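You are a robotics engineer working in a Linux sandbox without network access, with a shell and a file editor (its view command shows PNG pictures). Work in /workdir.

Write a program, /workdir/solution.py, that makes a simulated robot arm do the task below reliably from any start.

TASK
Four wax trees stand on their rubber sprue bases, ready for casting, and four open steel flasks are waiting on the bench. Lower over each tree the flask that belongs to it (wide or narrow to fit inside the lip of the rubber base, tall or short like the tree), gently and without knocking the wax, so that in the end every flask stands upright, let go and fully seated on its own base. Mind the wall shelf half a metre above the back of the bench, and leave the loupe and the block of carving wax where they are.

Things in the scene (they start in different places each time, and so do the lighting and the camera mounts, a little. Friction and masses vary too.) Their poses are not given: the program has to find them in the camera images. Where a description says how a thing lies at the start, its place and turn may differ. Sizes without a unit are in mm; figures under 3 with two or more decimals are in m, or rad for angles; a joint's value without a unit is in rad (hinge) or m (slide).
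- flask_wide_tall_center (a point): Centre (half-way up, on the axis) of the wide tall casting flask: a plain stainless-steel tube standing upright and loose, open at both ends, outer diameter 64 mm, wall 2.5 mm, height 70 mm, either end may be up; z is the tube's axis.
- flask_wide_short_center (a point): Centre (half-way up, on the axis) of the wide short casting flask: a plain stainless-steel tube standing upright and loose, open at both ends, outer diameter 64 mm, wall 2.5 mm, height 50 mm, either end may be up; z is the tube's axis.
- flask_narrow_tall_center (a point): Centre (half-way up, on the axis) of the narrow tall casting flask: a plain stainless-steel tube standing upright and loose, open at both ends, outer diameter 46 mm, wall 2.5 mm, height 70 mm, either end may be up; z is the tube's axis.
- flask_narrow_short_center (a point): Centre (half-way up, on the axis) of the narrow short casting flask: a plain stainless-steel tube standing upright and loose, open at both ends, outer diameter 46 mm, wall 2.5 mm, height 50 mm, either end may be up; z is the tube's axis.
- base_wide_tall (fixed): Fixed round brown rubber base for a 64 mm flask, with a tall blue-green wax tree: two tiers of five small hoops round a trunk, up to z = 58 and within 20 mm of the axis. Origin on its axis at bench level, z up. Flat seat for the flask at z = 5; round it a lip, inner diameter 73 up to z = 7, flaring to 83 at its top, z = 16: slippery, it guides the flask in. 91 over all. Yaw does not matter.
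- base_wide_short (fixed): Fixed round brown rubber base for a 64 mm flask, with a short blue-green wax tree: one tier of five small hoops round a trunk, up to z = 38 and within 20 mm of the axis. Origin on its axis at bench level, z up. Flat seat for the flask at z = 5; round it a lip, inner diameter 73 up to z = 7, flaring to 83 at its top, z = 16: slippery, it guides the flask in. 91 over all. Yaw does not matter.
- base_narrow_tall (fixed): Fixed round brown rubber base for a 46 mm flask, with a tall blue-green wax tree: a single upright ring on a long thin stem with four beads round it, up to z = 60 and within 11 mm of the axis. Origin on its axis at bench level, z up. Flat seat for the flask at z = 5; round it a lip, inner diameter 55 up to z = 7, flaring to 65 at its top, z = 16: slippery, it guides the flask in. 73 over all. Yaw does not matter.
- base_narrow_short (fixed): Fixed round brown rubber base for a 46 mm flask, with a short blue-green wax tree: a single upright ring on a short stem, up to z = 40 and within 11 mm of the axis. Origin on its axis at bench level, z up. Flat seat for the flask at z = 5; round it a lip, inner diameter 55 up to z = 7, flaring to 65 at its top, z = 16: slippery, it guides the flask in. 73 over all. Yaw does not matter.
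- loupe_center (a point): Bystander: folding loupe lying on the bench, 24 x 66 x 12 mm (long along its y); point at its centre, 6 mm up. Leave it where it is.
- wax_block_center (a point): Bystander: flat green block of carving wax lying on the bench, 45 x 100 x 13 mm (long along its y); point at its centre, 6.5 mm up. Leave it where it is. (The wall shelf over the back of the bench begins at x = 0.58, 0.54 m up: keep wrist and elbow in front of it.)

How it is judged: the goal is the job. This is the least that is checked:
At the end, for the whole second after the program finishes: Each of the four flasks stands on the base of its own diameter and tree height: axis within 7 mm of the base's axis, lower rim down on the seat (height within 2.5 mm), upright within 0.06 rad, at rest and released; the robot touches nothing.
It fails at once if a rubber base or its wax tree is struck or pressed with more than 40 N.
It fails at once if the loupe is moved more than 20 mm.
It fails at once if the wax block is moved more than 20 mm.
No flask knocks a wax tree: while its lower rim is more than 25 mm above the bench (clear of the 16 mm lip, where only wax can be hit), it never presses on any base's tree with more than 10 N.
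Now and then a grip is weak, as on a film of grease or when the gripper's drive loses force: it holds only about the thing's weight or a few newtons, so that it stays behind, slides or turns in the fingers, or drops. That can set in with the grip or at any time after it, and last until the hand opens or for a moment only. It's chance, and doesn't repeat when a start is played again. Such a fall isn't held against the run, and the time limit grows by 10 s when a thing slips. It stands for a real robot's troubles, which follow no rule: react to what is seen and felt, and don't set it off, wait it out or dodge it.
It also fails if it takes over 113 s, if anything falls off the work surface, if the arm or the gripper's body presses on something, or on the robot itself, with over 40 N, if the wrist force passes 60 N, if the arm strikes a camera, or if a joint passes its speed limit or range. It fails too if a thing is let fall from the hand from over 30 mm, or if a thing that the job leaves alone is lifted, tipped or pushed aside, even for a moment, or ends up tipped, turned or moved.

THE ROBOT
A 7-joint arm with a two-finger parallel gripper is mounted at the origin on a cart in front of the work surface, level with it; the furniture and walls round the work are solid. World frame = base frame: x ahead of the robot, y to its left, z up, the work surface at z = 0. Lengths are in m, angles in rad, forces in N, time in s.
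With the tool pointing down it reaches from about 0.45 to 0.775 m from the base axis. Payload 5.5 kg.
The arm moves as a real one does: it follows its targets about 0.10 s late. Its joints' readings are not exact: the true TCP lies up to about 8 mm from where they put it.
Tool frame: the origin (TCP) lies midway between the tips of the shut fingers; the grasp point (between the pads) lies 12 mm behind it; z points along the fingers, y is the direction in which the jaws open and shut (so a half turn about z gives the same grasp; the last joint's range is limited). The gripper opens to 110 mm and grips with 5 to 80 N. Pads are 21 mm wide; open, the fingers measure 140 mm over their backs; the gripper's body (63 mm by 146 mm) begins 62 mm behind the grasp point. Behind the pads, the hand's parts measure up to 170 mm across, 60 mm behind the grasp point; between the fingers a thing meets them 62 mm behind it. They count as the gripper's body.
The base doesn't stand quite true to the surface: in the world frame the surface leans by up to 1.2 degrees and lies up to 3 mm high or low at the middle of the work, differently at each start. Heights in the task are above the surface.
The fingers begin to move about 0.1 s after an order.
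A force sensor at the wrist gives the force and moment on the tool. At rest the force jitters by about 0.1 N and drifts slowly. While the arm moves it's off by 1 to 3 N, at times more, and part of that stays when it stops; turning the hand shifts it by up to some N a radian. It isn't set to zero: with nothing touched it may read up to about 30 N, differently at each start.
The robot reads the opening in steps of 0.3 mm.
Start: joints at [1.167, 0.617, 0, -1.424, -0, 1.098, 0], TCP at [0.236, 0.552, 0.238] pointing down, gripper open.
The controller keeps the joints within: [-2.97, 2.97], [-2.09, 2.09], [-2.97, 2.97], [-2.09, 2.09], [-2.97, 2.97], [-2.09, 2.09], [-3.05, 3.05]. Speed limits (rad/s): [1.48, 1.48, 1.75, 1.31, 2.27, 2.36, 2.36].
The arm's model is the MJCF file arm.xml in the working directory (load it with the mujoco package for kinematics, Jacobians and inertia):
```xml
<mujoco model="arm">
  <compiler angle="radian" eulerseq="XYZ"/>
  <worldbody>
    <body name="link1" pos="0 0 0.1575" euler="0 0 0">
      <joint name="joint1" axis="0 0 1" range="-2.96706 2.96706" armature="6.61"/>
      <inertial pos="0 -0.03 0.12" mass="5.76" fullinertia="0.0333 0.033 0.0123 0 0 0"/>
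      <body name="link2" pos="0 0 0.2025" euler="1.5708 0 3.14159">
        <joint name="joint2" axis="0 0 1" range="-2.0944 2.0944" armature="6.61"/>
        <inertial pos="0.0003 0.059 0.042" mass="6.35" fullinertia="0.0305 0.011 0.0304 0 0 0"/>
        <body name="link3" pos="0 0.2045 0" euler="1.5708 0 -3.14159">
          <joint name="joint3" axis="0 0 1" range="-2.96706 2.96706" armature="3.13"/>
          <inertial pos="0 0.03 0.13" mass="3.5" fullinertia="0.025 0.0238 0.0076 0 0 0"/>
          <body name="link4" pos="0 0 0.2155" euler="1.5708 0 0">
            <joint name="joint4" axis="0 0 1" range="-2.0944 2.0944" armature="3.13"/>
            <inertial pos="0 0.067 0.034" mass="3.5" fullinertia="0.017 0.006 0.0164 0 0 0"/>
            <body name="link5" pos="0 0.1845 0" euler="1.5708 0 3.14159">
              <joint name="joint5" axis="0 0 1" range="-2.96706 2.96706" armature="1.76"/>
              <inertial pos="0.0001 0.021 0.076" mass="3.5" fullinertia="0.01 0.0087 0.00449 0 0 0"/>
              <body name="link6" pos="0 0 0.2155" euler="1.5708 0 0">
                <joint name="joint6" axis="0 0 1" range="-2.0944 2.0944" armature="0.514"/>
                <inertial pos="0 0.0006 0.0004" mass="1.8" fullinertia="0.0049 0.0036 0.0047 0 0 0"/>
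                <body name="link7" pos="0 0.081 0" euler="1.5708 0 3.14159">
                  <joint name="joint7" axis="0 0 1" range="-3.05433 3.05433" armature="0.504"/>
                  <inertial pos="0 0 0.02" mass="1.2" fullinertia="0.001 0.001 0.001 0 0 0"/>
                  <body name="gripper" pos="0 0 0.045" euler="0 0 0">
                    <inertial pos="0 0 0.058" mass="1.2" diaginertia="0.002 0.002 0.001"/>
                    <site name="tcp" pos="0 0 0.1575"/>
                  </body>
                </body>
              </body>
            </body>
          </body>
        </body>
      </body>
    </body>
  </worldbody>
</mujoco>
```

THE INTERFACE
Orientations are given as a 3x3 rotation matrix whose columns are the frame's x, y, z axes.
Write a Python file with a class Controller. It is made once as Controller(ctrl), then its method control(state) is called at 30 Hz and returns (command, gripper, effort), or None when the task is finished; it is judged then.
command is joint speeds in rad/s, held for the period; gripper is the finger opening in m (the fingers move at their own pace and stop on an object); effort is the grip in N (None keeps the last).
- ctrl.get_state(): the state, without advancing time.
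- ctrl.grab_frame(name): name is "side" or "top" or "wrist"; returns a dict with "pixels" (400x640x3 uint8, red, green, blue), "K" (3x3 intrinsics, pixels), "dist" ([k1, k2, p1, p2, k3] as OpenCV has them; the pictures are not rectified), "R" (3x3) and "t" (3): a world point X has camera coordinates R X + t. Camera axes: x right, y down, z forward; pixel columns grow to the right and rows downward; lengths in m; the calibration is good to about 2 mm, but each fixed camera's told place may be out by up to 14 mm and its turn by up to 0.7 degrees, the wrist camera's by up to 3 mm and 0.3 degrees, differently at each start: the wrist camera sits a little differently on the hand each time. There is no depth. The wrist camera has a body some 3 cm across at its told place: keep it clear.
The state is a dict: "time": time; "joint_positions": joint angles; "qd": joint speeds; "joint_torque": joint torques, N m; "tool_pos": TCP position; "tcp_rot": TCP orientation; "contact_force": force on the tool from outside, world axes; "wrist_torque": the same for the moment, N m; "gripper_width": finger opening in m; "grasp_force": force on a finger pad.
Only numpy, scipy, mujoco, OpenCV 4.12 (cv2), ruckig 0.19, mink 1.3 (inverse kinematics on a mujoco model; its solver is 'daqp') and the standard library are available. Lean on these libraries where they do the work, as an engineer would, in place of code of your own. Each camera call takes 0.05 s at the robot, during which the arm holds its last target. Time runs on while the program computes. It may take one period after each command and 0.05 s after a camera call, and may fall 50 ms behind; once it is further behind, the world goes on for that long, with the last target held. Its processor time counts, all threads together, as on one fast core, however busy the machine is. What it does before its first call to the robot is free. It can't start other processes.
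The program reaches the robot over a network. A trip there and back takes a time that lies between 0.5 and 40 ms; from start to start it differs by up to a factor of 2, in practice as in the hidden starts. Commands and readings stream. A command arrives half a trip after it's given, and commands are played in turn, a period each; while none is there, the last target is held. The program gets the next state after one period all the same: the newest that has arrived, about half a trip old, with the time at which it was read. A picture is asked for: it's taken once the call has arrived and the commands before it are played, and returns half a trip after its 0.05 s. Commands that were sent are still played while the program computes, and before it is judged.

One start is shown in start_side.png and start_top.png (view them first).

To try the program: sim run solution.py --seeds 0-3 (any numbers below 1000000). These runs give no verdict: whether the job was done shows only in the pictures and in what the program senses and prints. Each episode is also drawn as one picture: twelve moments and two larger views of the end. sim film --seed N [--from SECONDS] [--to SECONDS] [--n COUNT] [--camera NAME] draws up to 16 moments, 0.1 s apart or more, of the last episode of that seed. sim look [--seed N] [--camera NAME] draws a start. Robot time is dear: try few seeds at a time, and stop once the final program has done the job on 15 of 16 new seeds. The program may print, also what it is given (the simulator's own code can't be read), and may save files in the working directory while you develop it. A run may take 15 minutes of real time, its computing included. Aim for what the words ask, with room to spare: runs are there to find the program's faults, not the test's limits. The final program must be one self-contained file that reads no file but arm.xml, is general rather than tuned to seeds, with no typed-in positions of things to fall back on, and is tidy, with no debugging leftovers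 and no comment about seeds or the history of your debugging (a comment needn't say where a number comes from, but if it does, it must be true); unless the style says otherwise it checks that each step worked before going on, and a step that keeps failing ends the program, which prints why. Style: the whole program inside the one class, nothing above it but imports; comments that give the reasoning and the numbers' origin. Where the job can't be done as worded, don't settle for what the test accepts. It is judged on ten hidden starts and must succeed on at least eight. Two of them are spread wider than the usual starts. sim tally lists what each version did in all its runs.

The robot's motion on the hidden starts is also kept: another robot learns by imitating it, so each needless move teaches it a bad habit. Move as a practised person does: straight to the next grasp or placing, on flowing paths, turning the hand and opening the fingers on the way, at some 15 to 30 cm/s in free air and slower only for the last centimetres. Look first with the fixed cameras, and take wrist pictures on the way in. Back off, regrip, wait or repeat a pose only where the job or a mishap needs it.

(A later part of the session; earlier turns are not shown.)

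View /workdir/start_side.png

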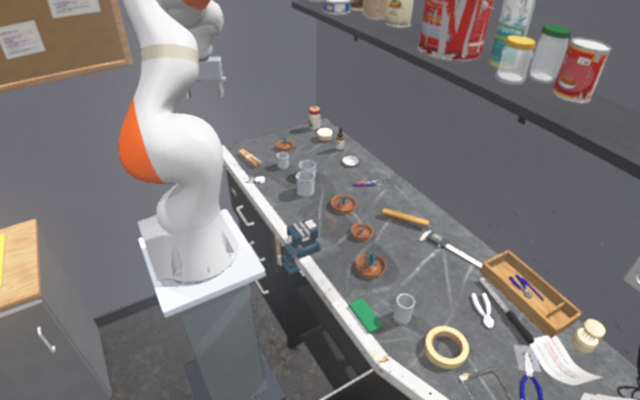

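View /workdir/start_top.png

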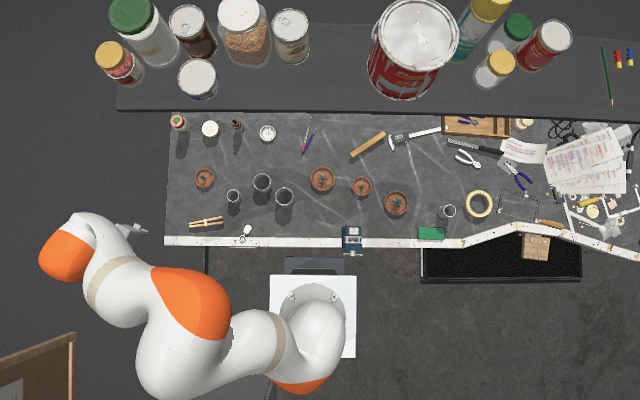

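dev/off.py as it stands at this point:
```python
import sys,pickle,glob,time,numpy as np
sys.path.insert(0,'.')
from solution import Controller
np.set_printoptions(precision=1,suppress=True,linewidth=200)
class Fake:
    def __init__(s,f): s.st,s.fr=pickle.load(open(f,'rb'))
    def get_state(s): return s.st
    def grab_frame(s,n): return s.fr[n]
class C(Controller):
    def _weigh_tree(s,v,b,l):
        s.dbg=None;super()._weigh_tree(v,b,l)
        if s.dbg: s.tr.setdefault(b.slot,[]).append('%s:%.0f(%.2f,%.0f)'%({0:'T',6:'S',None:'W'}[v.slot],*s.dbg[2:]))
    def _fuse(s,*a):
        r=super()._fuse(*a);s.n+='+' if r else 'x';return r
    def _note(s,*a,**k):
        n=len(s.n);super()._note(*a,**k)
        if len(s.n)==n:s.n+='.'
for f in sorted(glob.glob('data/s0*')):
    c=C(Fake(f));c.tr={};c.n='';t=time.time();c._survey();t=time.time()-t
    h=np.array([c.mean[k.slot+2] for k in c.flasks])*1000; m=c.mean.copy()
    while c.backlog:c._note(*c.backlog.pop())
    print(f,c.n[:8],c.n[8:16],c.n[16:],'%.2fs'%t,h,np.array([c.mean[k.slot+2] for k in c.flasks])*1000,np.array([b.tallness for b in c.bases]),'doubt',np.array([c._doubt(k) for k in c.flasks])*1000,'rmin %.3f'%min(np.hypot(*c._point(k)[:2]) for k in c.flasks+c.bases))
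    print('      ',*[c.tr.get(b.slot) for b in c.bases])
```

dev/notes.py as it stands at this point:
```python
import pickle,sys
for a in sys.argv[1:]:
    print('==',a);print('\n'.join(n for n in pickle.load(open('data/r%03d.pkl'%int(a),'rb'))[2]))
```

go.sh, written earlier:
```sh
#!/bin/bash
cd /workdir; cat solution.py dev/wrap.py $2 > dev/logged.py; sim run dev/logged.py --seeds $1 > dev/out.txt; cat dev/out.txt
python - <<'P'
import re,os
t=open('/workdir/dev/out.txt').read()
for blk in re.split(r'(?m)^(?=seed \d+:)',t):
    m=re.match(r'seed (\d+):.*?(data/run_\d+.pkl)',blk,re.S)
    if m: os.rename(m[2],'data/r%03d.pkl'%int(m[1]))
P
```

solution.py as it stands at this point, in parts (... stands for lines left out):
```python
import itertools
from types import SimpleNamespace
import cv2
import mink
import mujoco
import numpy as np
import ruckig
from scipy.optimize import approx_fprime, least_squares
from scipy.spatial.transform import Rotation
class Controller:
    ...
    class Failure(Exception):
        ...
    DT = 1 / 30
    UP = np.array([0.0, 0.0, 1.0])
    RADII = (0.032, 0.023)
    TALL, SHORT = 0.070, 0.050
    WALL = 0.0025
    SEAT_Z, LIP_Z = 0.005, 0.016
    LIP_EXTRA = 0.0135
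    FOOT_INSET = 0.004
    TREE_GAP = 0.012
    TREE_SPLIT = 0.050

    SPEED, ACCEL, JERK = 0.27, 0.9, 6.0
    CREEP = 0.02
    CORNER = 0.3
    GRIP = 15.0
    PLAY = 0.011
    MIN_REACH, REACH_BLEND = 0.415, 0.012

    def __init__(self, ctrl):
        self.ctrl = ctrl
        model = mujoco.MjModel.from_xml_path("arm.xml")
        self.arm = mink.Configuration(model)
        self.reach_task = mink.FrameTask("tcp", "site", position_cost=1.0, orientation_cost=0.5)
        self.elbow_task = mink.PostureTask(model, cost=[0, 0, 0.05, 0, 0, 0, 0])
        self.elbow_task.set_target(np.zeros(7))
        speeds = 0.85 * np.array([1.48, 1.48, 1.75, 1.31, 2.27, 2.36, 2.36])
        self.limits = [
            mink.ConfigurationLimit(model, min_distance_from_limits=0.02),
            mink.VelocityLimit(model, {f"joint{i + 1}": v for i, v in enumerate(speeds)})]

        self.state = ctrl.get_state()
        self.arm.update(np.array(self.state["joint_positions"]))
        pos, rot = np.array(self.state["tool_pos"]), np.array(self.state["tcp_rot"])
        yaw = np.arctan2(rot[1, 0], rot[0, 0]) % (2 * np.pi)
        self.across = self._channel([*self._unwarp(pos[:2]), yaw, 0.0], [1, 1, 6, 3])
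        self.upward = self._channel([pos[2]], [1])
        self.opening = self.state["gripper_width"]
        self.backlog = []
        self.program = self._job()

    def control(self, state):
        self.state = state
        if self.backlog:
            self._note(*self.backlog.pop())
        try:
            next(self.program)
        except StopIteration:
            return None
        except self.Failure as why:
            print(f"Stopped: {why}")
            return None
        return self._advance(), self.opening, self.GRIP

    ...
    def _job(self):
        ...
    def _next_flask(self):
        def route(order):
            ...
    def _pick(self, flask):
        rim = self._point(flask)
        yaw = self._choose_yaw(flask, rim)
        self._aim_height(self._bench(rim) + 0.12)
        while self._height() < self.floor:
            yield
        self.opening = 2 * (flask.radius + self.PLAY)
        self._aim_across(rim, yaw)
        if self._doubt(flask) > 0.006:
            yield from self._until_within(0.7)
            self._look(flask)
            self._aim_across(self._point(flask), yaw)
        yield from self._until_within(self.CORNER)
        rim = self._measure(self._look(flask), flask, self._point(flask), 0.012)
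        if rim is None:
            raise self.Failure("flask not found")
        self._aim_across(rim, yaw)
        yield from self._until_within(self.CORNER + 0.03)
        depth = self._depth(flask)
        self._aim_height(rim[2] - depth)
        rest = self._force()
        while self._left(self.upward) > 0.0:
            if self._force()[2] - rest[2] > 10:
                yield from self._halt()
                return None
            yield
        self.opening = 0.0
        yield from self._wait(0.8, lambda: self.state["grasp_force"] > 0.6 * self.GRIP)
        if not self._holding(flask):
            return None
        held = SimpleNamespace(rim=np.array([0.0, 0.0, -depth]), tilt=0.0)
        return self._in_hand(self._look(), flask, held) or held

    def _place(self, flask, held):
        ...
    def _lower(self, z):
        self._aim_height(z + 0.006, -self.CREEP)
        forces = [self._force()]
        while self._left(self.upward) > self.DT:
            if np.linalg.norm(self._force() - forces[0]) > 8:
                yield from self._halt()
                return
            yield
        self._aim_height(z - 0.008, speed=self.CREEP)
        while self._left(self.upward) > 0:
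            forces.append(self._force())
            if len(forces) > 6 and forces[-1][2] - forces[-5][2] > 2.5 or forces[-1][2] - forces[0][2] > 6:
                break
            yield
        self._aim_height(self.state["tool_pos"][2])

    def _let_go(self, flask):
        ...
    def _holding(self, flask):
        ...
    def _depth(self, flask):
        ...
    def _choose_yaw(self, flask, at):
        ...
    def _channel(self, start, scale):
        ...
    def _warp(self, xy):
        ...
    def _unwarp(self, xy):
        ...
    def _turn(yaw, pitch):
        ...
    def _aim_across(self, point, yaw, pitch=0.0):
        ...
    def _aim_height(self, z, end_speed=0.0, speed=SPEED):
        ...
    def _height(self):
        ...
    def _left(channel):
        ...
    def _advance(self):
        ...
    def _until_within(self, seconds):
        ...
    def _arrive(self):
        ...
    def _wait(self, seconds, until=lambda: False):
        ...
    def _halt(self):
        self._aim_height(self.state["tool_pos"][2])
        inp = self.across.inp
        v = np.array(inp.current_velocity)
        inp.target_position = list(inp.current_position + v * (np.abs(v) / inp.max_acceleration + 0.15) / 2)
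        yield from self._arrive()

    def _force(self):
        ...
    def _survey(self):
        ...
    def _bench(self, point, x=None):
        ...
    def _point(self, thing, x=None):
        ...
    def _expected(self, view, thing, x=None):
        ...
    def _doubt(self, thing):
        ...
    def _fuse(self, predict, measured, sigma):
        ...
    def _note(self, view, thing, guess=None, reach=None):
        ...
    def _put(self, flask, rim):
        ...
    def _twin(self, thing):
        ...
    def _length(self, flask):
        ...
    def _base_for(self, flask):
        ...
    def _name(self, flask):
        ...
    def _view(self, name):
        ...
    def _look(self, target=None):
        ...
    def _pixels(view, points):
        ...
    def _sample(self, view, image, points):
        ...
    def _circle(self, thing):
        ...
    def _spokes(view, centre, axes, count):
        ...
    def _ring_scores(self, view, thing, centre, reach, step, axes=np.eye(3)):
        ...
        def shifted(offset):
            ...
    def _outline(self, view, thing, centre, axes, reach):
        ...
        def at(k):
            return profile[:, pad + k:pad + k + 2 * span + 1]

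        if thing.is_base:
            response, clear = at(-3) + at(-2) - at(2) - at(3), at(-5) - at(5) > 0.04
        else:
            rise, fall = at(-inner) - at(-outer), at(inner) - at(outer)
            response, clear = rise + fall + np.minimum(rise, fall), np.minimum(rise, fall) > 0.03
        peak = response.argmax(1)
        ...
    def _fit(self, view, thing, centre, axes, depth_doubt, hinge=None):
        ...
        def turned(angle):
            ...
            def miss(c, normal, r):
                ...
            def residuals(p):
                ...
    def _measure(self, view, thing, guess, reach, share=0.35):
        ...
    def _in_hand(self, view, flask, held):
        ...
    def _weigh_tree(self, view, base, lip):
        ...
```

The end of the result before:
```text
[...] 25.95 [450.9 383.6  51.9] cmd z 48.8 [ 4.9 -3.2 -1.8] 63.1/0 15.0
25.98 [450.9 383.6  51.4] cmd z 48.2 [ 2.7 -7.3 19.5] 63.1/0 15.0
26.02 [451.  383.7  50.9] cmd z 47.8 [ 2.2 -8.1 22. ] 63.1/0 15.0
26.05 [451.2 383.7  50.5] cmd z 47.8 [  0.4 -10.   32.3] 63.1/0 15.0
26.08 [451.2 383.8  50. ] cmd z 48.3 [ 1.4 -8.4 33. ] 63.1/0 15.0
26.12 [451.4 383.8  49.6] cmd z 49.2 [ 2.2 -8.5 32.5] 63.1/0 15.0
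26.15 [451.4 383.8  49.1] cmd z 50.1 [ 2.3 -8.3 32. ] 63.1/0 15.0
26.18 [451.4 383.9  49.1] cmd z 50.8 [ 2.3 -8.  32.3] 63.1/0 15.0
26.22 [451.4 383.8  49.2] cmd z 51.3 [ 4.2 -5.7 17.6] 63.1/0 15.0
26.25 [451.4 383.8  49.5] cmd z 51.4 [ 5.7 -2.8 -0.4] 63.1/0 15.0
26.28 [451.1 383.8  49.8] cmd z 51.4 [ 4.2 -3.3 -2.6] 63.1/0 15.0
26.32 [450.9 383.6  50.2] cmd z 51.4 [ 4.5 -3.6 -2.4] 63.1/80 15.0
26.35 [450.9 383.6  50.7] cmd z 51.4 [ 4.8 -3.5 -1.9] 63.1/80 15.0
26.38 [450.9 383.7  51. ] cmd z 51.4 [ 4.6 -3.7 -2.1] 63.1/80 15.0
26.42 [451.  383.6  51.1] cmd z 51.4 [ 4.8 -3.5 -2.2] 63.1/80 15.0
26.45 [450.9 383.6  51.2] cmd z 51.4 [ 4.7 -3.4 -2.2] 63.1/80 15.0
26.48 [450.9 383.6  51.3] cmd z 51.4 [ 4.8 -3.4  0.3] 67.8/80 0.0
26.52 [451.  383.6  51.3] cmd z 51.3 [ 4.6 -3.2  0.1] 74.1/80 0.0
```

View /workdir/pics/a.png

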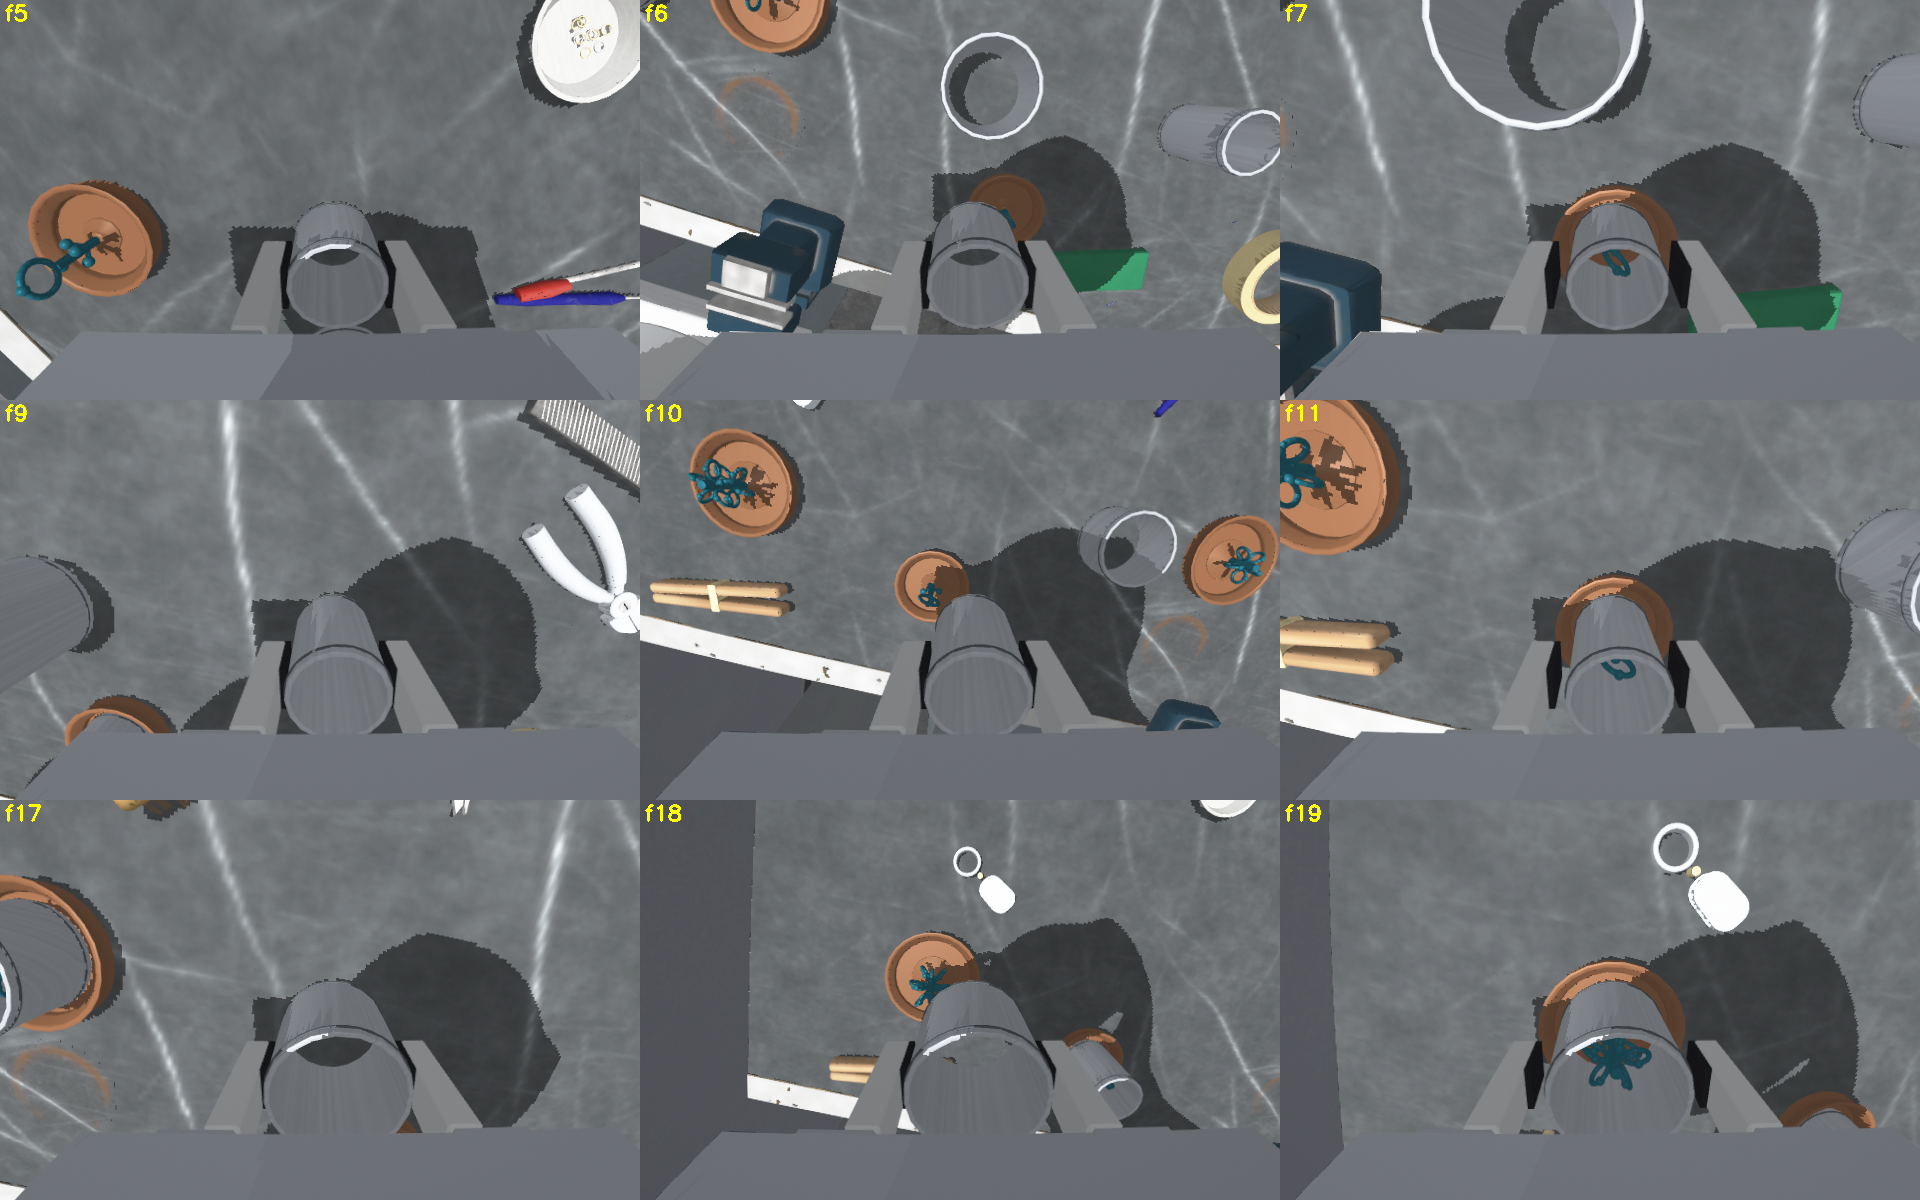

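```bash
cd /workdir; python - <<'E'
import pickle,cv2,numpy as np
log,fr,notes=pickle.load(open('data/r000.pkl','rb'))
ims=[cv2.resize(np.clip((fr[i][2]['pixels'][160:340,240:440].astype(float)-60)*2.5,0,255).astype('u1'),None,fx=3.2,fy=3.2,interpolation=cv2.INTER_CUBIC) for i in (9,10,11,17,18,19)]
cv2.imwrite('pics/a.png',np.vstack([np.hstack(ims[:3]),np.hstack(ims[3:])])[...,::-1])
p=fr[18][2]['pixels'].sum(2)//3
print(p[215:250,350]);print(p[290,255:280]);print(p[290,400:420])
E
```

View /workdir/pics/a.png

```text
[107 107 107 108 108 106 108 107 106 106  91  55  62  94 106 106 107 109
 123 118 117 118 112 105 105 106 109 111 113 115 116 116 115 113 110]
[120 120 120 120 121 115  77  20  54 101 117 116 116 115 107 102 102 102
 101 102 102 103 104 102 103]
[103 104 103 102 100 102 103 104 109 115 118 120 120 117 118 120 121 120
 121 120]
```

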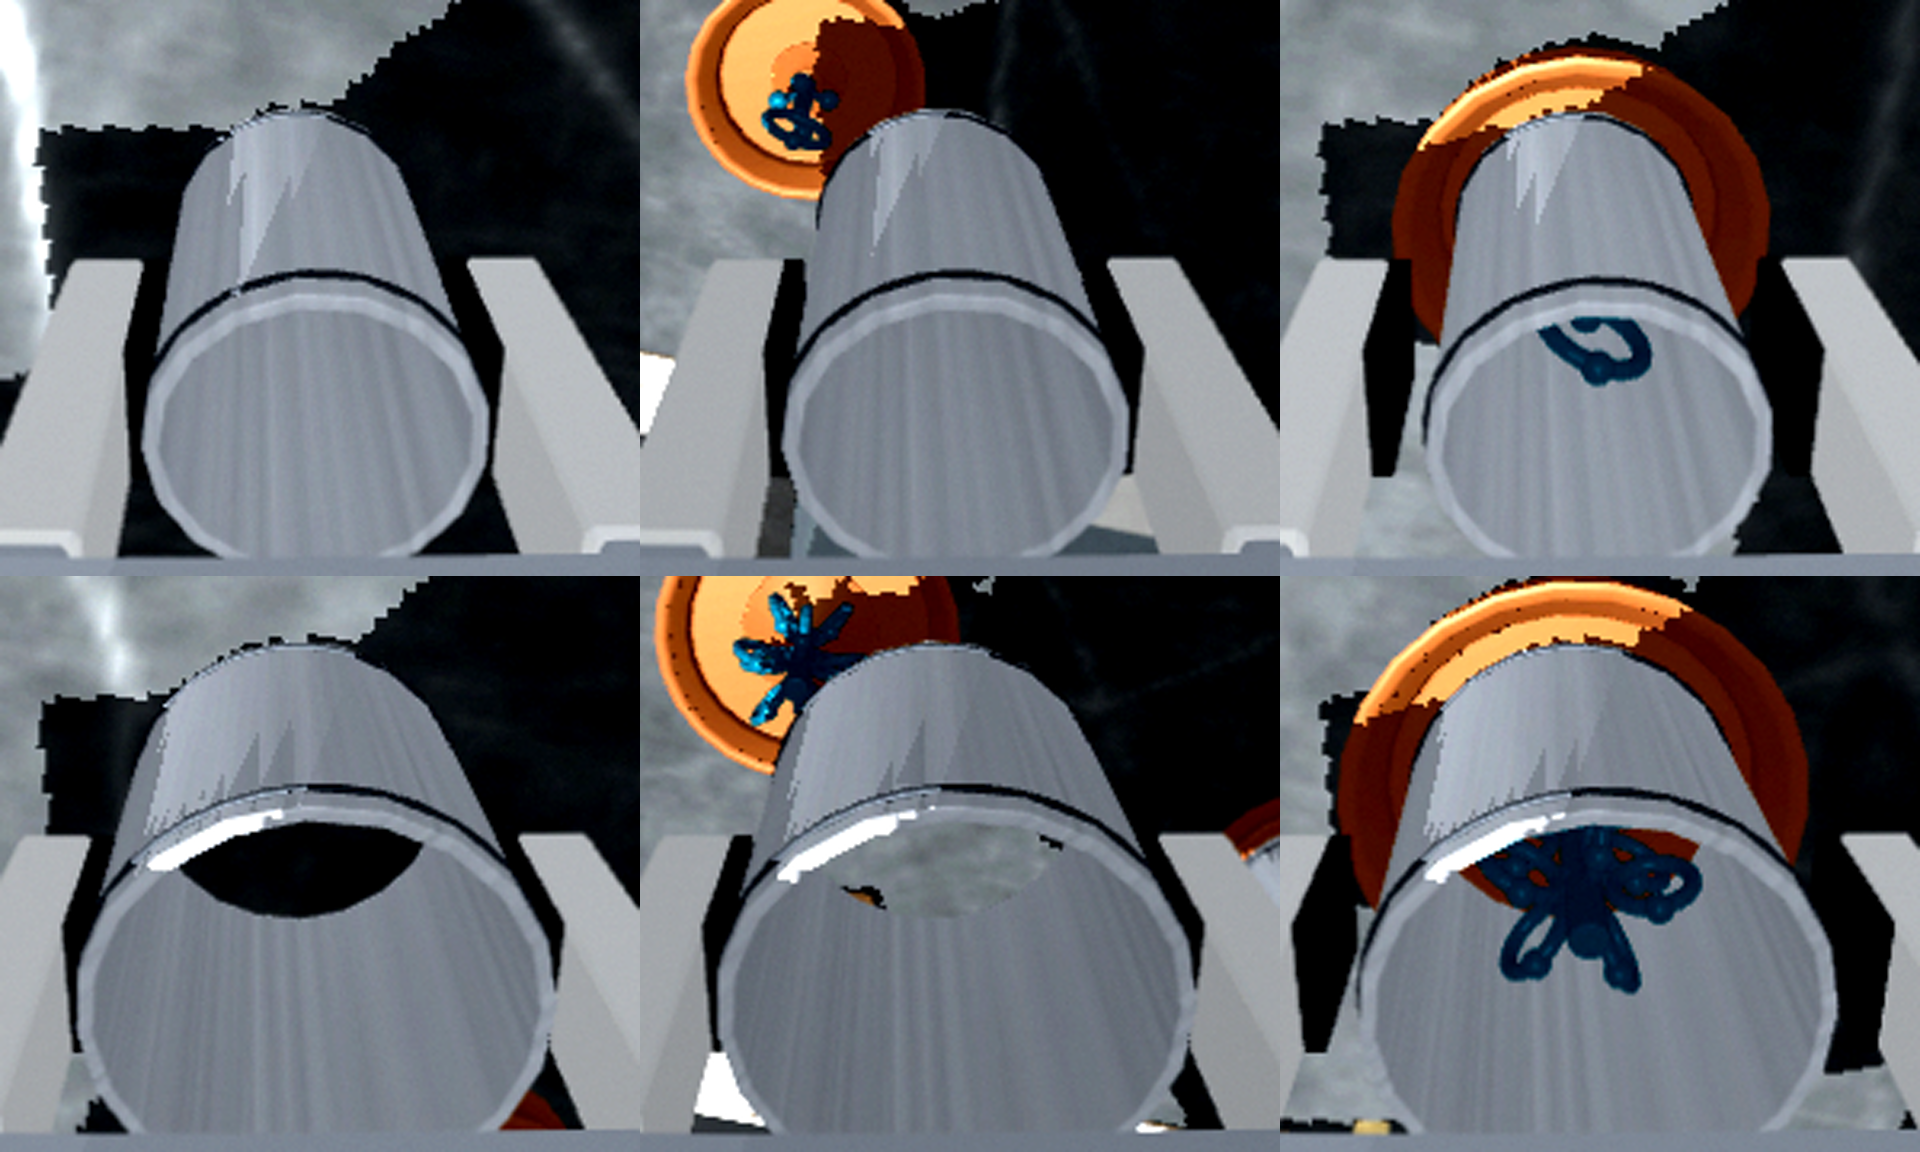

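```bash
cd /workdir; python - <<'E'
s=open('solution.py').read()
s=s.replace('''            response, clear = rise + fall + np.minimum(rise, fall), np.minimum(rise, fall) > 0.03
''','''            clear = np.minimum(rise, fall) > 0.025
            rise, fall = np.arcsinh(rise / 0.04), np.arcsinh(fall / 0.04)
            response = np.minimum(rise, fall) + 0.25 * (rise + fall)
''')
s=s.replace("GRIP = 15.0","GRIP, LIGHT_GRIP = 12.0, 5.0")
s=s.replace("self.opening, self.GRIP\n","self.opening, self.effort\n")
s=s.replace('''        self.opening = self.state["gripper_width"]
''','''        self.opening, self.effort = self.state["gripper_width"], self.GRIP
''')
s=s.replace('''        self.opening = 0.0
''','''        self.opening, self.effort = 0.0, self.GRIP
''')
s=s.replace('''        self._aim_height(z - 0.008, speed=self.CREEP)
''','''        self.effort = self.LIGHT_GRIP
        self._aim_height(z - 0.008, speed=self.CREEP)
''')
s=s.replace('''        self._aim_height(self.state["tool_pos"][2])

    def _let_go''','''        self._aim_height(self._height() - 0.0005)

    def _let_go''')
open('solution.py','w').write(s)
E
cat > dev/ih.py <<'E'
import sys,pickle,numpy as np
sys.path.insert(0,'.')
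from solution import Controller
from types import SimpleNamespace as N
np.set_printoptions(precision=1,suppress=True,linewidth=200)
log,fr,notes=pickle.load(open('data/r000.pkl','rb'))
class Fake:
    def get_state(s): return log[0][0]
    def grab_frame(s,n): return s.f
k=Fake();c=Controller(k)
for i,R,d in ((5,.023,.027),(6,.023,.027),(9,.023,.034),(10,.023,.034),(13,.032,.027),(14,.032,.027),(17,.032,.034),(18,.032,.034)):
    k.f=fr[i][2];c.state=log[fr[i][1]][0]
    h=c._in_hand(c._view('wrist'),N(radius=R,is_base=False),N(rim=np.array([0,0,-d]),tilt=0));print(i,c.dbg,h and h.rim*1000)
E
python dev/ih.py; OMP_NUM_THREADS=1 python dev/off.py | grep ^data
```

```text
5 ('in_hand', array([  1.6,  -1.6, -27. ]), np.float64(-0.021191977292742817), np.float64(0.9583333333333334), np.float32(0.7979523)) [  2.1  -1.6 -26.3]
6 ('in_hand', array([  1.5,  -1.6, -27.3]), np.float64(-0.02773301370565187), np.float64(0.8645833333333334), np.float32(0.65642214)) [  2.   -1.7 -26.4]
9 ('in_hand', array([  0.8,  -1.6, -34.9]), np.float64(-0.009783793586238135), np.float64(0.7291666666666666), np.float32(0.57274044)) [  1.   -1.6 -34.7]
10 ('in_hand', array([  0.8,  -1.6, -35. ]), np.float64(-0.011130228410541152), np.float64(0.71875), np.float32(0.4971208)) [  1.1  -1.6 -34.7]
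13 ('in_hand', array([  1.1,  -1.7, -27.7]), np.float64(-0.02242456840459908), np.float64(0.7708333333333334), np.float32(0.67326826)) [  1.5  -1.7 -27.1]
14 ('in_hand', array([  1. ,  -1.7, -27.8]), np.float64(-0.024609547597296843), np.float64(0.65625), np.float32(0.6459405)) [  1.5  -1.7 -27.2]
17 ('in_hand', array([  1.3,  -1.6, -34.3]), np.float64(-0.017731243236881383), np.float64(0.5729166666666666), np.float32(0.47346509)) [  1.3  -1.6 -34.1]
18 ('in_hand', array([  1.4,  -1.7, -33.8]), np.float64(0.03542307761480323), np.float64(0.4166666666666667), np.float32(0.41652504)) [  1.3  -1.6 -34.1]
data/s000.pkl ++++++++ ++++++++ ...+.... 0.30s [50.7 69.2 69.5 50.5] [50.6 69.3 69.7 50.3] [ 8.6 -3.7 -1.3  4.3] doubt [4.2 4.8 5.6 4.3] rmin 0.452
data/s001.pkl ++++++++ ++++++++ +.+..... 0.30s [69.6 50.3 69.  51. ] [69.7 50.3 69.3 50.7] [-1.8  7.3 -1.5 10.9] doubt [3.7 4.  3.7 5.2] rmin 0.498
data/s002.pkl ++++++++ ++.+++++ +....+.. 0.28s [50.9 69.1 69.5 50.4] [50.4 69.6 67.7 52.2] [-3.1  4.2  0.  -7.2] doubt [3.7 4.5 2.5 5.3] rmin 0.426
data/s003.pkl ++++++++ ++++++++ .+.....+ 0.28s [67.5 52.4 49.5 70.6] [68.8 51.3 49.9 70.1] [ 2.6 -3.8 11.6 -3.1] doubt [2.5 3.9 3.5 5.1] rmin 0.434
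data/s004.pkl ++++++++ ++++++++ +.+..+.. 0.28s [69.4 50.5 51.1 68.7] [69.4 50.5 49.5 70.2] [-2.2  8.5  2.2 -9.4] doubt [4.1 3.6 2.3 3.3] rmin 0.489
data/s005.pkl ++++++++ ++++++++ .+.+.... 0.30s [50.9 69.  69.1 50.8] [51.3 68.7 68.9 51. ] [-5.3  4.2  6.4 -2.6] doubt [3.7 3.9 4.3 4. ] rmin 0.456
data/s006.pkl ++++++++ ++++++++ ..+....+ 0.29s [69.1 50.8 70.1 49.9] [70.3 49.7 70.  50. ] [ 2.5 -9.3  3.9 -2.1] doubt [2.5 4.4 4.1 3.8] rmin 0.450
data/s007.pkl ++++++++ ++++++++ .....+.. 0.30s [70.1 50.  68.5 51.4] [70.1 50.  69.5 50.6] [-2.2  4.4  4.  -3.7] doubt [5.  5.3 2.9 4.6] rmin 0.475
data/s008.pkl ++++++++ ++++++.+ .....++. 0.28s [69.2 50.8 68.2 51.7] [69.9 50.  69.6 50.4] [ 2.2 -4.   2.7 -2.6] doubt [3.8 2.5 2.5 3.8] rmin 0.427
data/s009.pkl ++++++++ ++++++++ +....+.+ 0.28s [50.7 69.3 50.5 69.3] [49.7 70.3 49.3 70.5] [ 3.8 -3.3  4.1 -6.5] doubt [2.3 4.5 2.3 3.8] rmin 0.501
data/s010.pkl ++++++++ ++++.+++ +......+ 0.30s [49.8 70.3 69.8 50.1] [47.4 72.4 69.8 50.2] [ 3.2 -4.1 -3.   7.3] doubt [2.5 3.9 3.7 4.5] rmin 0.443
data/s011.pkl ++++++++ ++++++++ +.+..... 0.30s [70.2 49.7 68.8 51.2] [70.2 49.8 68.8 51.3] [-2.4 11.4 -3.4  8.2] doubt [3.5 3.5 4.2 3.6] rmin 0.426
data/s012.pkl ++++++++ ++++++++ .+.+.... 0.29s [68.8 51.1 50.9 69.3] [68.8 51.1 50.9 69.2] [-5.8  4.1  8.9 -3. ] doubt [3.7 3.7 5.5 4.7] rmin 0.422
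data/s013.pkl ++++++++ ++++++++ ...+.+.. 0.30s [70.  49.9 69.6 50.3] [69.2 50.8 68.  51.7] [ 6.7 -2.5  4.1 -3.6] doubt [3.6 4.5 2.5 3.7] rmin 0.468
```

```bash
cd /workdir; dev/go.sh 1-6; python dev/notes.py 1 2 3 4 5 6 | grep -v tree
```

```text
seed 1: ran (28.31 s, 0.23 s of it while the program computed)
  peaks (forces smoothed over 0.04 s; joint_speed as a share of its limit): {'wrist_N': 26.29, 'joint_speed': 0.72}
  printed:
    data/run_5804.pkl [np.True_, np.True_, np.True_, np.True_] [1, 1, 1, 1]
seed 2: ran (37.3 s, 0.23 s of it while the program computed)
  peaks (forces smoothed over 0.04 s; joint_speed as a share of its limit): {'wrist_N': 26.26, 'joint_speed': 0.56}
  printed:
    3.3 NOT PLACED narrow tall
    19.6 NOT PLACED wide short
    data/run_299286.pkl [np.True_, np.True_, np.True_, np.True_] [2, 1, 2, 1]
seed 3: ran (27.92 s, 0.21 s of it while the program computed)
  peaks (forces smoothed over 0.04 s; joint_speed as a share of its limit): {'wrist_N': 21.5, 'joint_speed': 0.85}
  printed:
    data/run_192316.pkl [np.True_, np.True_, np.True_, np.True_] [1, 1, 1, 1]
seed 4: ran (27.77 s, 0.24 s of it while the program computed)
  peaks (forces smoothed over 0.04 s; joint_speed as a share of its limit): {'wrist_N': 22.05, 'joint_speed': 0.66}
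  printed:
    data/run_391673.pkl [np.True_, np.True_, np.True_, np.True_] [1, 1, 1, 1]
seed 5: ran (28.04 s, 0.22 s of it while the program computed)
  peaks (forces smoothed over 0.04 s; joint_speed as a share of its limit): {'wrist_N': 22.25, 'joint_speed': 0.51}
  printed:
    data/run_284802.pkl [np.True_, np.True_, np.True_, np.True_] [1, 1, 1, 1]
seed 6: ran (29.12 s, 0.22 s of it while the program computed)
  peaks (forces smoothed over 0.04 s; joint_speed as a share of its limit): {'wrist_N': 23.77, 'joint_speed': 0.47}
  printed:
    data/run_163436.pkl [np.True_, np.True_, np.True_, np.True_] [1, 1, 1, 1]
seed 1 drawn, picture: /workdir/pics/film_24_1.png
seed 2 drawn, picture: /workdir/pics/film_24_2.png
seed 3 drawn, picture: /workdir/pics/film_24_3.png
seed 4 drawn, picture: /workdir/pics/film_24_4.png
seed 5 drawn, picture: /workdir/pics/film_24_5.png
seed 6 drawn, picture: /workdir/pics/film_24_6.png
6 run
== 1
  0.00 f2 PICK narrow tall [-1.8  4.1 -1.5  4.1] [69.6 50.3 69.  51. ]
  1.63 f4 measure flask 33 [403.  297.4  69.8] [-1.  -0.5  1.6]
  2.82 f5 in_hand [  0.7   1.4 -34.4] -0.007 0.729 0.6692696
  2.82 f5 picked [  0.9   1.3 -34.3] 0.04553
  3.92 f6 in_hand [  0.7   1.4 -34.4] -0.012 0.719 0.71032244
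  3.92 f6 measure base 24 [527.4 301.   14.8] [-0.5 -2.6 -2.4]
  5.08 f6 lowered: tcp-goal 3.5
  5.24 f7 measure flask 33 [526.9 298.4  71.5] [ 0.1 -0.   4. ]
  5.24 f7 placed True
  5.24 f7 PICK narrow short [-7.8 10.7 -1.5 24.2] [69.7 50.2 70.3 49.8]
  8.93 f8 measure flask 36 [ 483.6 -506.1   50.9] [ 0.8 -2.3  1.8]
 10.03 f9 in_hand [  0.5   1.6 -27.8] 0.005 0.938 0.9366018
 10.03 f9 picked [  0.4   1.7 -28. ] 0.045843999999999996
 11.48 f10 in_hand [  0.4   1.7 -27.8] -0.002 0.740 0.65039
 11.48 f10 measure base 21 [ 433.4 -286.    16.2] [ 0.4 -1.1 -1.4]
 12.97 f10 lowered: tcp-goal 2.7
 13.13 f11 measure flask 36 [ 433.8 -287.1   53.8] [-0.4 -0.   3.9]
 13.13 f11 placed True
 13.13 f11 PICK wide short [-7.8 10.7 -7.9 24.2] [69.8 50.1 69.4 50.9]
 14.18 f12 measure flask 30 [ 505.1 -167.4   49.7] [1.1 0.5 0.8]
 15.32 f13 in_hand [ -0.3   1.5 -27.8] -0.001 0.792 0.77980846
 15.32 f13 picked [ -0.3   1.5 -27.8] 0.063428
 17.37 f14 in_hand [ -0.5   1.6 -28. ] -0.011 0.719 0.63439727
 17.37 f14 measure base 15 [454.4 215.6  15.7] [ 0.5  1.3 -0.1]
 18.92 f14 lowered: tcp-goal 0.6
 19.08 f15 measure flask 30 [454.9 216.9  54.6] [-0.1  0.   2.1]
 19.08 f15 placed True
 19.08 f15 PICK wide tall [-7.8 20.8 -9.3 26.5] [69.7 50.3 69.2 51.1]
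 20.73 f16 measure flask 27 [495.7 -57.7  69.5] [1.8 0.6 1.3]
 21.91 f17 in_hand [  0.8   1.6 -34.2] -0.004 0.698 0.6648198
 21.91 f17 picked [  0.9   1.6 -34.1] 0.06437
 24.46 f18 in_hand [  0.7   1.6 -34.1] -0.009 0.635 0.6576751
 24.46 f18 measure base 18 [464.  464.4  15.7] [-0.5  1.4  0.4]
 26.01 f18 lowered: tcp-goal 1.0
 26.18 f19 measure flask 27 [463.5 465.8  75.1] [-0.1 -0.2  2.1]
 26.18 f19 placed True
== 2
  0.00 f2 PICK narrow tall [-3.1  4.2  0.  -3.5] [50.9 69.1 69.5 50.4]
  1.52 f4 measure flask 33 [448.3 343.2  73.5] [-1.1 -1.   1.4]
  2.71 f5 in_hand [  0.1  -0.8 -35. ] -0.018 0.802 0.7503957
  2.71 f5 picked [  0.5  -0.8 -34.5] 0.046472
  3.30 f5 placed False
  4.77 f5 PICK narrow tall [-3.1  4.2  0.  -9.9] [50.3 69.7 67.5 52.4]
  5.20 f6 measure flask 33 [447.1 342.8  74. ] [-4.3 -1.3  1. ]
  6.35 f7 in_hand [  0.4  -0.9 -34.9] -0.020 0.802 0.7507211
  6.35 f7 picked [  0.8  -0.9 -34.4] 0.04553
  7.91 f8 in_hand [  0.4  -0.9 -35.1] -0.011 0.625 0.64054775
  7.91 f8 measure base 21 [414.7  96.6  18. ] [ 0.6 -0.5 -2.2]
  9.19 f8 lowered: tcp-goal 1.2
  9.39 f9 measure flask 33 [415.3  96.1  74.9] [-0.2 -0.3  1.1]
  9.39 f9 placed True
  9.39 f9 PICK wide tall [-10.2   9.2   0.   -9.9] [50.5 69.5 68.6 51.5]
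 11.45 f10 measure flask 30 [ 489.2 -269.3   67. ] [-0.6 -2.9 -0.2]
 12.60 f11 in_hand [  0.6  -0.8 -35.1] -0.021 0.635 0.59798586
 12.60 f11 picked [  0.9  -0.8 -34.9] 0.063428
 15.09 f12 in_hand [  0.7  -0.8 -35. ] -0.016 0.615 0.599033
 15.09 f12 measure base 18 [443.5 227.8  19.4] [-1.7  1.9 -1.4]
 16.31 f12 lowered: tcp-goal 2.2
 16.51 f13 measure flask 30 [441.7 229.8  76.9] [-0.1 -0.6  1.9]
 16.51 f13 placed True
 16.51 f13 PICK wide short [-21.8   9.7   0.  -14.8] [49.9 70.4 68.4 51.7]
 17.76 f14 measure flask 27 [516.5  74.2  51.3] [-0.8 -1.1 -0.1]
 18.92 f15 in_hand [  0.5  -1.  -28.3] -0.022 0.781 0.7810267
 18.92 f15 picked [  0.9  -1.  -27.9] 0.064056
 19.60 f15 placed False
 21.20 f15 PICK wide short [-21.8  12.2   3.5 -14.8] [49.9 70.3 68.5 51.6]
 21.70 f16 measure flask 27 [515.9  73.   51.4] [-2.2 -5.  -0.1]
 22.99 f17 in_hand [  0.8  -1.  -28. ] -0.023 0.781 0.77819484
 22.99 f17 picked [  1.2  -1.  -27.4] 0.063428
 24.21 f18 in_hand [  0.8  -0.9 -27.9] -0.026 0.740 0.6641397
 24.21 f18 measure base 15 [440.2 -86.8  14.2] [-0.7 -0.6 -0.4]
 25.80 f18 lowered: tcp-goal -0.1
 26.00 f19 measure flask 27 [439.4 -87.4  52.8] [-0.2 -0.2  1. ]
 26.00 f19 placed True
 26.00 f19 PICK narrow short [-23.1  17.4   6.5 -14.8] [50.1 70.2 68.6 51.5]
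 28.15 f20 measure flask 36 [ 460.8 -489.1   43.3] [-0.8 -2.2 -0.7]
 29.31 f21 in_hand [ -1.   -0.9 -30.3] -0.029 0.917 0.80261195
 29.31 f21 picked [ -0.3  -0.9 -29.4] 0.044902
 33.39 f22 in_hand [ -0.9  -1.  -30.1] -0.023 0.917 0.85240567
 33.39 f22 measure base 24 [457.8 444.1  22.5] [-3.1  1.8 -0.1]
 34.98 f22 lowered: tcp-goal 0.0
 35.18 f23 measure flask 36 [454.8 445.9  61.4] [-0.9 -0.6  0.4]
 35.18 f23 placed True
== 3
  0.00 f2 PICK wide tall [ 2.6 -3.8  4.3 -3.1] [67.5 52.4 49.5 70.6]
  1.52 f4 measure flask 27 [435.  330.1  70.1] [-1.4  0.1  2. ]
  2.66 f5 in_hand [  1.3  -0.4 -34.6] -0.028 0.490 0.43013227
  2.66 f5 picked [  1.7  -0.5 -34.4] 0.0628
  5.84 f6 in_hand [  1.3  -0.4 -34.5] -0.027 0.458 0.239888
  5.84 f6 measure base 15 [ 352.3 -365.    12.8] [ 0.1 -3.8 -1.6]
  7.46 f6 lowered: tcp-goal 0.5
  7.66 f7 measure flask 27 [ 352.4 -368.8   70.2] [0.4 0.3 3.7]
  7.66 f7 placed True
  7.66 f7 PICK narrow tall [ 1.7 -3.8 26.4 -8.2] [69.5 50.6 49.1 71. ]
  8.94 f8 measure flask 36 [ 512.  -479.2   70.5] [-0.7 -0.6  0.9]
 10.09 f9 in_hand [  0.8  -0.6 -33.9] -0.031 0.656 0.40712857
 10.09 f9 picked [  1.3  -0.6 -33.3] 0.046158
 13.47 f10 in_hand [  0.8  -0.6 -33.9] -0.030 0.635 0.4007324
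 13.47 f10 measure base 21 [511.2 262.5  17. ] [-2.7 -0.8 -0.7]
 14.62 f10 lowered: tcp-goal 3.4
 14.79 f11 measure flask 36 [508.5 261.6  75.3] [-0.6 -0.5  3.5]
 14.79 f11 placed True
 14.79 f11 PICK wide short [  1.7 -12.5  27.   -8.2] [69.5 50.6 47.8 72.4]
 17.17 f12 measure flask 30 [ 507.3 -190.1   49.9] [ 0.5 -0.1  1.2]
 18.32 f13 in_hand [  1.2  -0.6 -27.4] -0.038 0.688 0.6304932
 18.32 f13 picked [  1.3  -0.7 -26.8] 0.064998
 19.43 f14 in_hand [  1.   -0.6 -27.5] -0.044 0.604 0.6006625
 19.43 f14 measure base 18 [532.8 -64.1  15.7] [-1.2 -0.  -0.4]
 20.57 f14 lowered: tcp-goal 3.0
 20.74 f15 measure flask 30 [531.6 -64.1  54.3] [0.7 0.1 3.2]
 20.74 f15 placed True
 20.74 f15 PICK narrow short [  1.7 -14.   27.   -8.2] [69.2 51.1 48.  72.2]
 21.89 f16 measure flask 33 [441.5  73.5  47.6] [ 1.4 -0.2  2.2]
 23.07 f17 in_hand [  0.2  -0.8 -28. ] -0.039 1.000 0.81860256
 23.07 f17 picked [  0.1  -0.8 -27.5] 0.046158
 24.39 f18 in_hand [  0.2  -0.8 -28. ] -0.042 0.896 0.7406035
 24.39 f18 measure base 24 [346.8 256.1  14.3] [-0.5  1.7 -1.4]
 25.61 f18 lowered: tcp-goal 2.0
 25.77 f19 measure flask 33 [346.3 257.7  51.9] [-0.7 -0.3  2.4]
 25.77 f19 placed True
== 4
  0.00 f2 PICK narrow short [-2.2  4.   2.2 -2.4] [69.4 50.5 51.1 68.7]
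  1.88 f4 measure flask 33 [544.1 310.6  48.7] [-1.3 -1.8  0.8]
  3.14 f5 in_hand [  1.   -0.6 -27.9] -0.008 0.771 0.7793345
  3.14 f5 picked [  1.1  -0.7 -27.7] 0.045843999999999996
  4.11 f6 in_hand [  1.   -0.7 -27.9] -0.007 0.719 0.73973936
  4.11 f6 measure base 24 [459.9 242.4  14.4] [ 0.6 -2.2  1.7]
  5.41 f6 lowered: tcp-goal 0.4
  5.61 f7 measure flask 33 [460.5 240.2  55.1] [0.1 0.  0.7]
  5.61 f7 placed True
  5.61 f7 PICK wide short [ -2.2  10.6   2.2 -13.8] [69.4 50.5 50.  69.7]
  7.90 f8 measure flask 30 [ 481.5 -202.7   50.4] [ 1.8 -2.7  1.8]
  9.06 f9 in_hand [  0.9  -0.5 -27.3] 0.003 0.677 0.7011414
  9.06 f9 picked [  0.9  -0.5 -27.3] 0.06437
 10.88 f10 in_hand [  1.   -0.5 -27.2] 0.005 0.667 0.6610376
 10.88 f10 measure base 15 [474.4 113.2  14.9] [ 0.3 -1.3 -0.1]
 12.15 f10 lowered: tcp-goal 1.9
 12.35 f11 measure flask 30 [474.7 111.9  53.9] [-0.2 -0.3  2.1]
 12.35 f11 placed True
 12.35 f11 PICK narrow tall [ -2.6  10.6   2.2 -14.3] [68.5 51.6 49.4 70.4]
 13.55 f12 measure flask 36 [526.2 -31.8  69.8] [ 0.6 -0.7  1.4]
 14.68 f13 in_hand [  1.1  -0.5 -33.9] -0.000 0.667 0.67461365
 14.68 f13 picked [  1.1  -0.5 -33.9] 0.046158
 16.57 f14 in_hand [  1.1  -0.5 -33.8] -0.006 0.667 0.6827645
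 16.57 f14 measure base 21 [ 342.  -373.3   19. ] [ 1.2 -2.2  3.4]
 18.32 f14 lowered: tcp-goal -3.6
 18.52 f15 measure flask 36 [ 343.2 -375.5   81.4] [-0.   0.5 -2. ]
 18.52 f15 placed True
 18.52 f15 PICK wide tall [ -4.2  10.6   3.4 -14.3] [69.5 50.4 50.  69.8]
 19.69 f16 measure flask 27 [ 473.5 -325.3   72. ] [-0.3 -0.6  0.6]
 20.86 f17 in_hand [ -0.   -0.4 -34.6] -0.003 0.604 0.6194817
 20.86 f17 picked [  0.   -0.3 -34.6] 0.06468399999999999
 24.22 f18 in_hand [  0.   -0.3 -34.8] 0.010 0.552 0.5412592
 24.22 f18 measure base 18 [479.9 409.4  14.3] [-1.5 -0.2  0.5]
 25.41 f18 lowered: tcp-goal 2.8
 25.61 f19 measure flask 27 [478.4 409.2  73.8] [-0.3 -0.5  2. ]
 25.61 f19 placed True
== 5
  0.00 f2 PICK wide short [-2.2  4.2  4.2 -2.6] [50.9 69.  69.1 50.8]
  1.89 f4 measure flask 27 [461.9 231.2  49.5] [-0.4  2.4  3.4]
  3.21 f5 in_hand [  1.2  -1.2 -27.6] -0.036 0.677 0.62559927
  3.21 f5 picked [  1.6  -1.2 -27.5] 0.064998
  4.42 f6 in_hand [  1.2  -1.2 -27.6] -0.029 0.615 0.5917111
  4.42 f6 measure base 15 [452.6 388.6  15.3] [-2.8  0.7  4.7]
  5.90 f6 lowered: tcp-goal 1.4
  6.07 f7 measure flask 27 [449.9 389.3  59. ] [-0.3 -0.7  2.5]
  6.07 f7 placed True
  6.07 f7 PICK wide tall [-6.1  4.2  7.1 -2.6] [52.2 68.  68.8 51. ]
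  8.58 f8 measure flask 30 [ 438.9 -115.4   65.3] [ 1.7 -0.6  1.3]
  9.70 f9 in_hand [  0.5  -1.2 -34.6] -0.022 0.594 0.55734795
  9.70 f9 picked [  0.8  -1.3 -34.5] 0.06437
 10.97 f10 in_hand [  0.6  -1.3 -34.6] 0.004 0.469 0.4976833
 10.97 f10 measure base 18 [502.8  55.2  14.1] [ 0.4 -0.2 -0.5]
 12.53 f10 lowered: tcp-goal 1.0
 12.69 f11 measure flask 30 [503.3  54.9  72.6] [-0.5 -0.6  2.6]
 12.69 f11 placed True
 12.69 f11 PICK narrow short [-6.1  3.8  7.1 -2.6] [51.6 68.7 69.2 50.6]
 13.81 f12 measure flask 36 [555.3 -59.7  47.8] [ 0.2 -0.  -0.2]
 14.96 f13 in_hand [  0.9  -1.3 -27.9] -0.033 0.656 0.7286163
 14.96 f13 picked [  1.3  -1.3 -27.9] 0.046472
 16.68 f14 in_hand [  0.5  -1.3 -24.7] -0.021 0.667 0.68888354
 16.68 f14 measure base 24 [ 447.4 -354.    10.4] [ 1.4 -1.7 -0.2]
 18.39 f14 lowered: tcp-goal -2.3
 18.59 f15 measure flask 36 [ 448.7 -355.7   49.2] [-0.4 -0.1 -1.1]
 18.59 f15 placed True
 18.59 f15 PICK narrow tall [-6.1  4.6  7.1 -2.6] [51.6 68.8 69.  50.8]
 19.77 f16 measure flask 33 [ 496.4 -212.1   64.6] [-0.1 -0.6 -0. ]
 20.93 f17 in_hand [ -0.1  -1.4 -35.2] -0.024 0.646 0.56403667
 20.93 f17 picked [  0.2  -1.4 -35. ] 0.045843999999999996
 24.21 f18 in_hand [ -0.1  -1.4 -35.3] -0.021 0.562 0.5650725
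 24.21 f18 measure base 21 [434.3 500.8  18. ] [-3.6 -0.6  3.4]
 25.69 f18 lowered: tcp-goal 2.2
 25.89 f19 measure flask 33 [430.7 500.2  80.4] [-0.4 -0.8  3.4]
 25.89 f19 placed True
== 6
  0.00 f2 PICK wide tall [ 2.5 -2.9  3.9 -2.1] [69.1 50.8 70.1 49.9]
  1.49 f4 measure flask 27 [446.5 418.6  75.5] [-1.4 -0.7  2. ]
  2.72 f5 in_hand [  0.9  -1.6 -34.7] -0.008 0.698 0.71512336
  2.72 f5 picked [  1.1  -1.6 -34.6] 0.062486
  6.18 f6 in_hand [  0.9  -1.6 -34.7] -0.008 0.698 0.72235113
  6.18 f6 measure base 15 [ 362.4 -346.2   21. ] [ 0.  -3.8  0.5]
  7.58 f6 lowered: tcp-goal 0.4
  7.78 f7 measure flask 27 [ 362.4 -349.9   80.5] [0.6 0.4 0.6]
  7.78 f7 placed True
  7.78 f7 PICK narrow tall [  1.5 -16.8   3.9  -2.1] [71.4 48.8 69.7 50.2]
  9.04 f8 measure flask 33 [ 458.  -208.5   74. ] [-0.5 -1.2 -0. ]
 10.23 f9 in_hand [ -0.   -1.4 -34.9] 0.004 0.823 0.81658316
 10.23 f9 picked [ -0.1  -1.4 -35. ] 0.046158
 12.09 f10 in_hand [ -0.   -1.4 -34.9] 0.004 0.719 0.68714404
 12.09 f10 measure base 21 [430.  121.3  20. ] [-0.5  0.3 -1. ]
 13.62 f10 lowered: tcp-goal 1.6
 13.82 f11 measure flask 33 [429.5 121.6  78. ] [-0.8 -0.3  3.1]
 13.82 f11 placed True
 13.82 f11 PICK narrow short [  1.5 -21.2   4.5  -2.1] [70.4 49.9 70.3 49.6]
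 15.26 f12 measure flask 36 [535.2 -71.5  53.2] [-0.4 -0.6  0.5]
 16.42 f13 in_hand [  0.9  -1.5 -28. ] -0.000 1.000 1.0
 16.42 f13 picked [  0.9  -1.5 -28. ] 0.046158
 17.54 f14 in_hand [  0.9  -1.5 -27.9] -0.000 1.000 1.0
 17.54 f14 measure base 24 [538.4  57.3  19.4] [-0.9 -0.2 -1.3]
 19.07 f14 lowered: tcp-goal 1.2
 19.27 f15 measure flask 36 [537.5  57.1  57.1] [-0.8 -0.2  2.8]
 19.27 f15 placed True
 19.27 f15 PICK wide short [  1.5 -31.    4.5  -3.1] [70.  50.2 70.2 49.8]
 21.20 f16 measure flask 30 [ 522.4 -288.3   53.6] [-0.1 -0.5  1. ]
 22.37 f17 in_hand [  1.1  -1.4 -27.1] 0.003 0.802 0.828147
 22.37 f17 picked [  1.1  -1.4 -27.2] 0.063428
 25.23 f18 in_hand [  1.   -1.4 -27.1] 0.001 0.802 0.83722687
 25.23 f18 measure base 18 [476.9 305.7  20.6] [-1.8  0.4  0.5]
 26.78 f18 lowered: tcp-goal 0.3
 26.98 f19 measure flask 30 [475.1 306.   60.1] [-0.5 -0.2  1.9]
 26.98 f19 placed True
```

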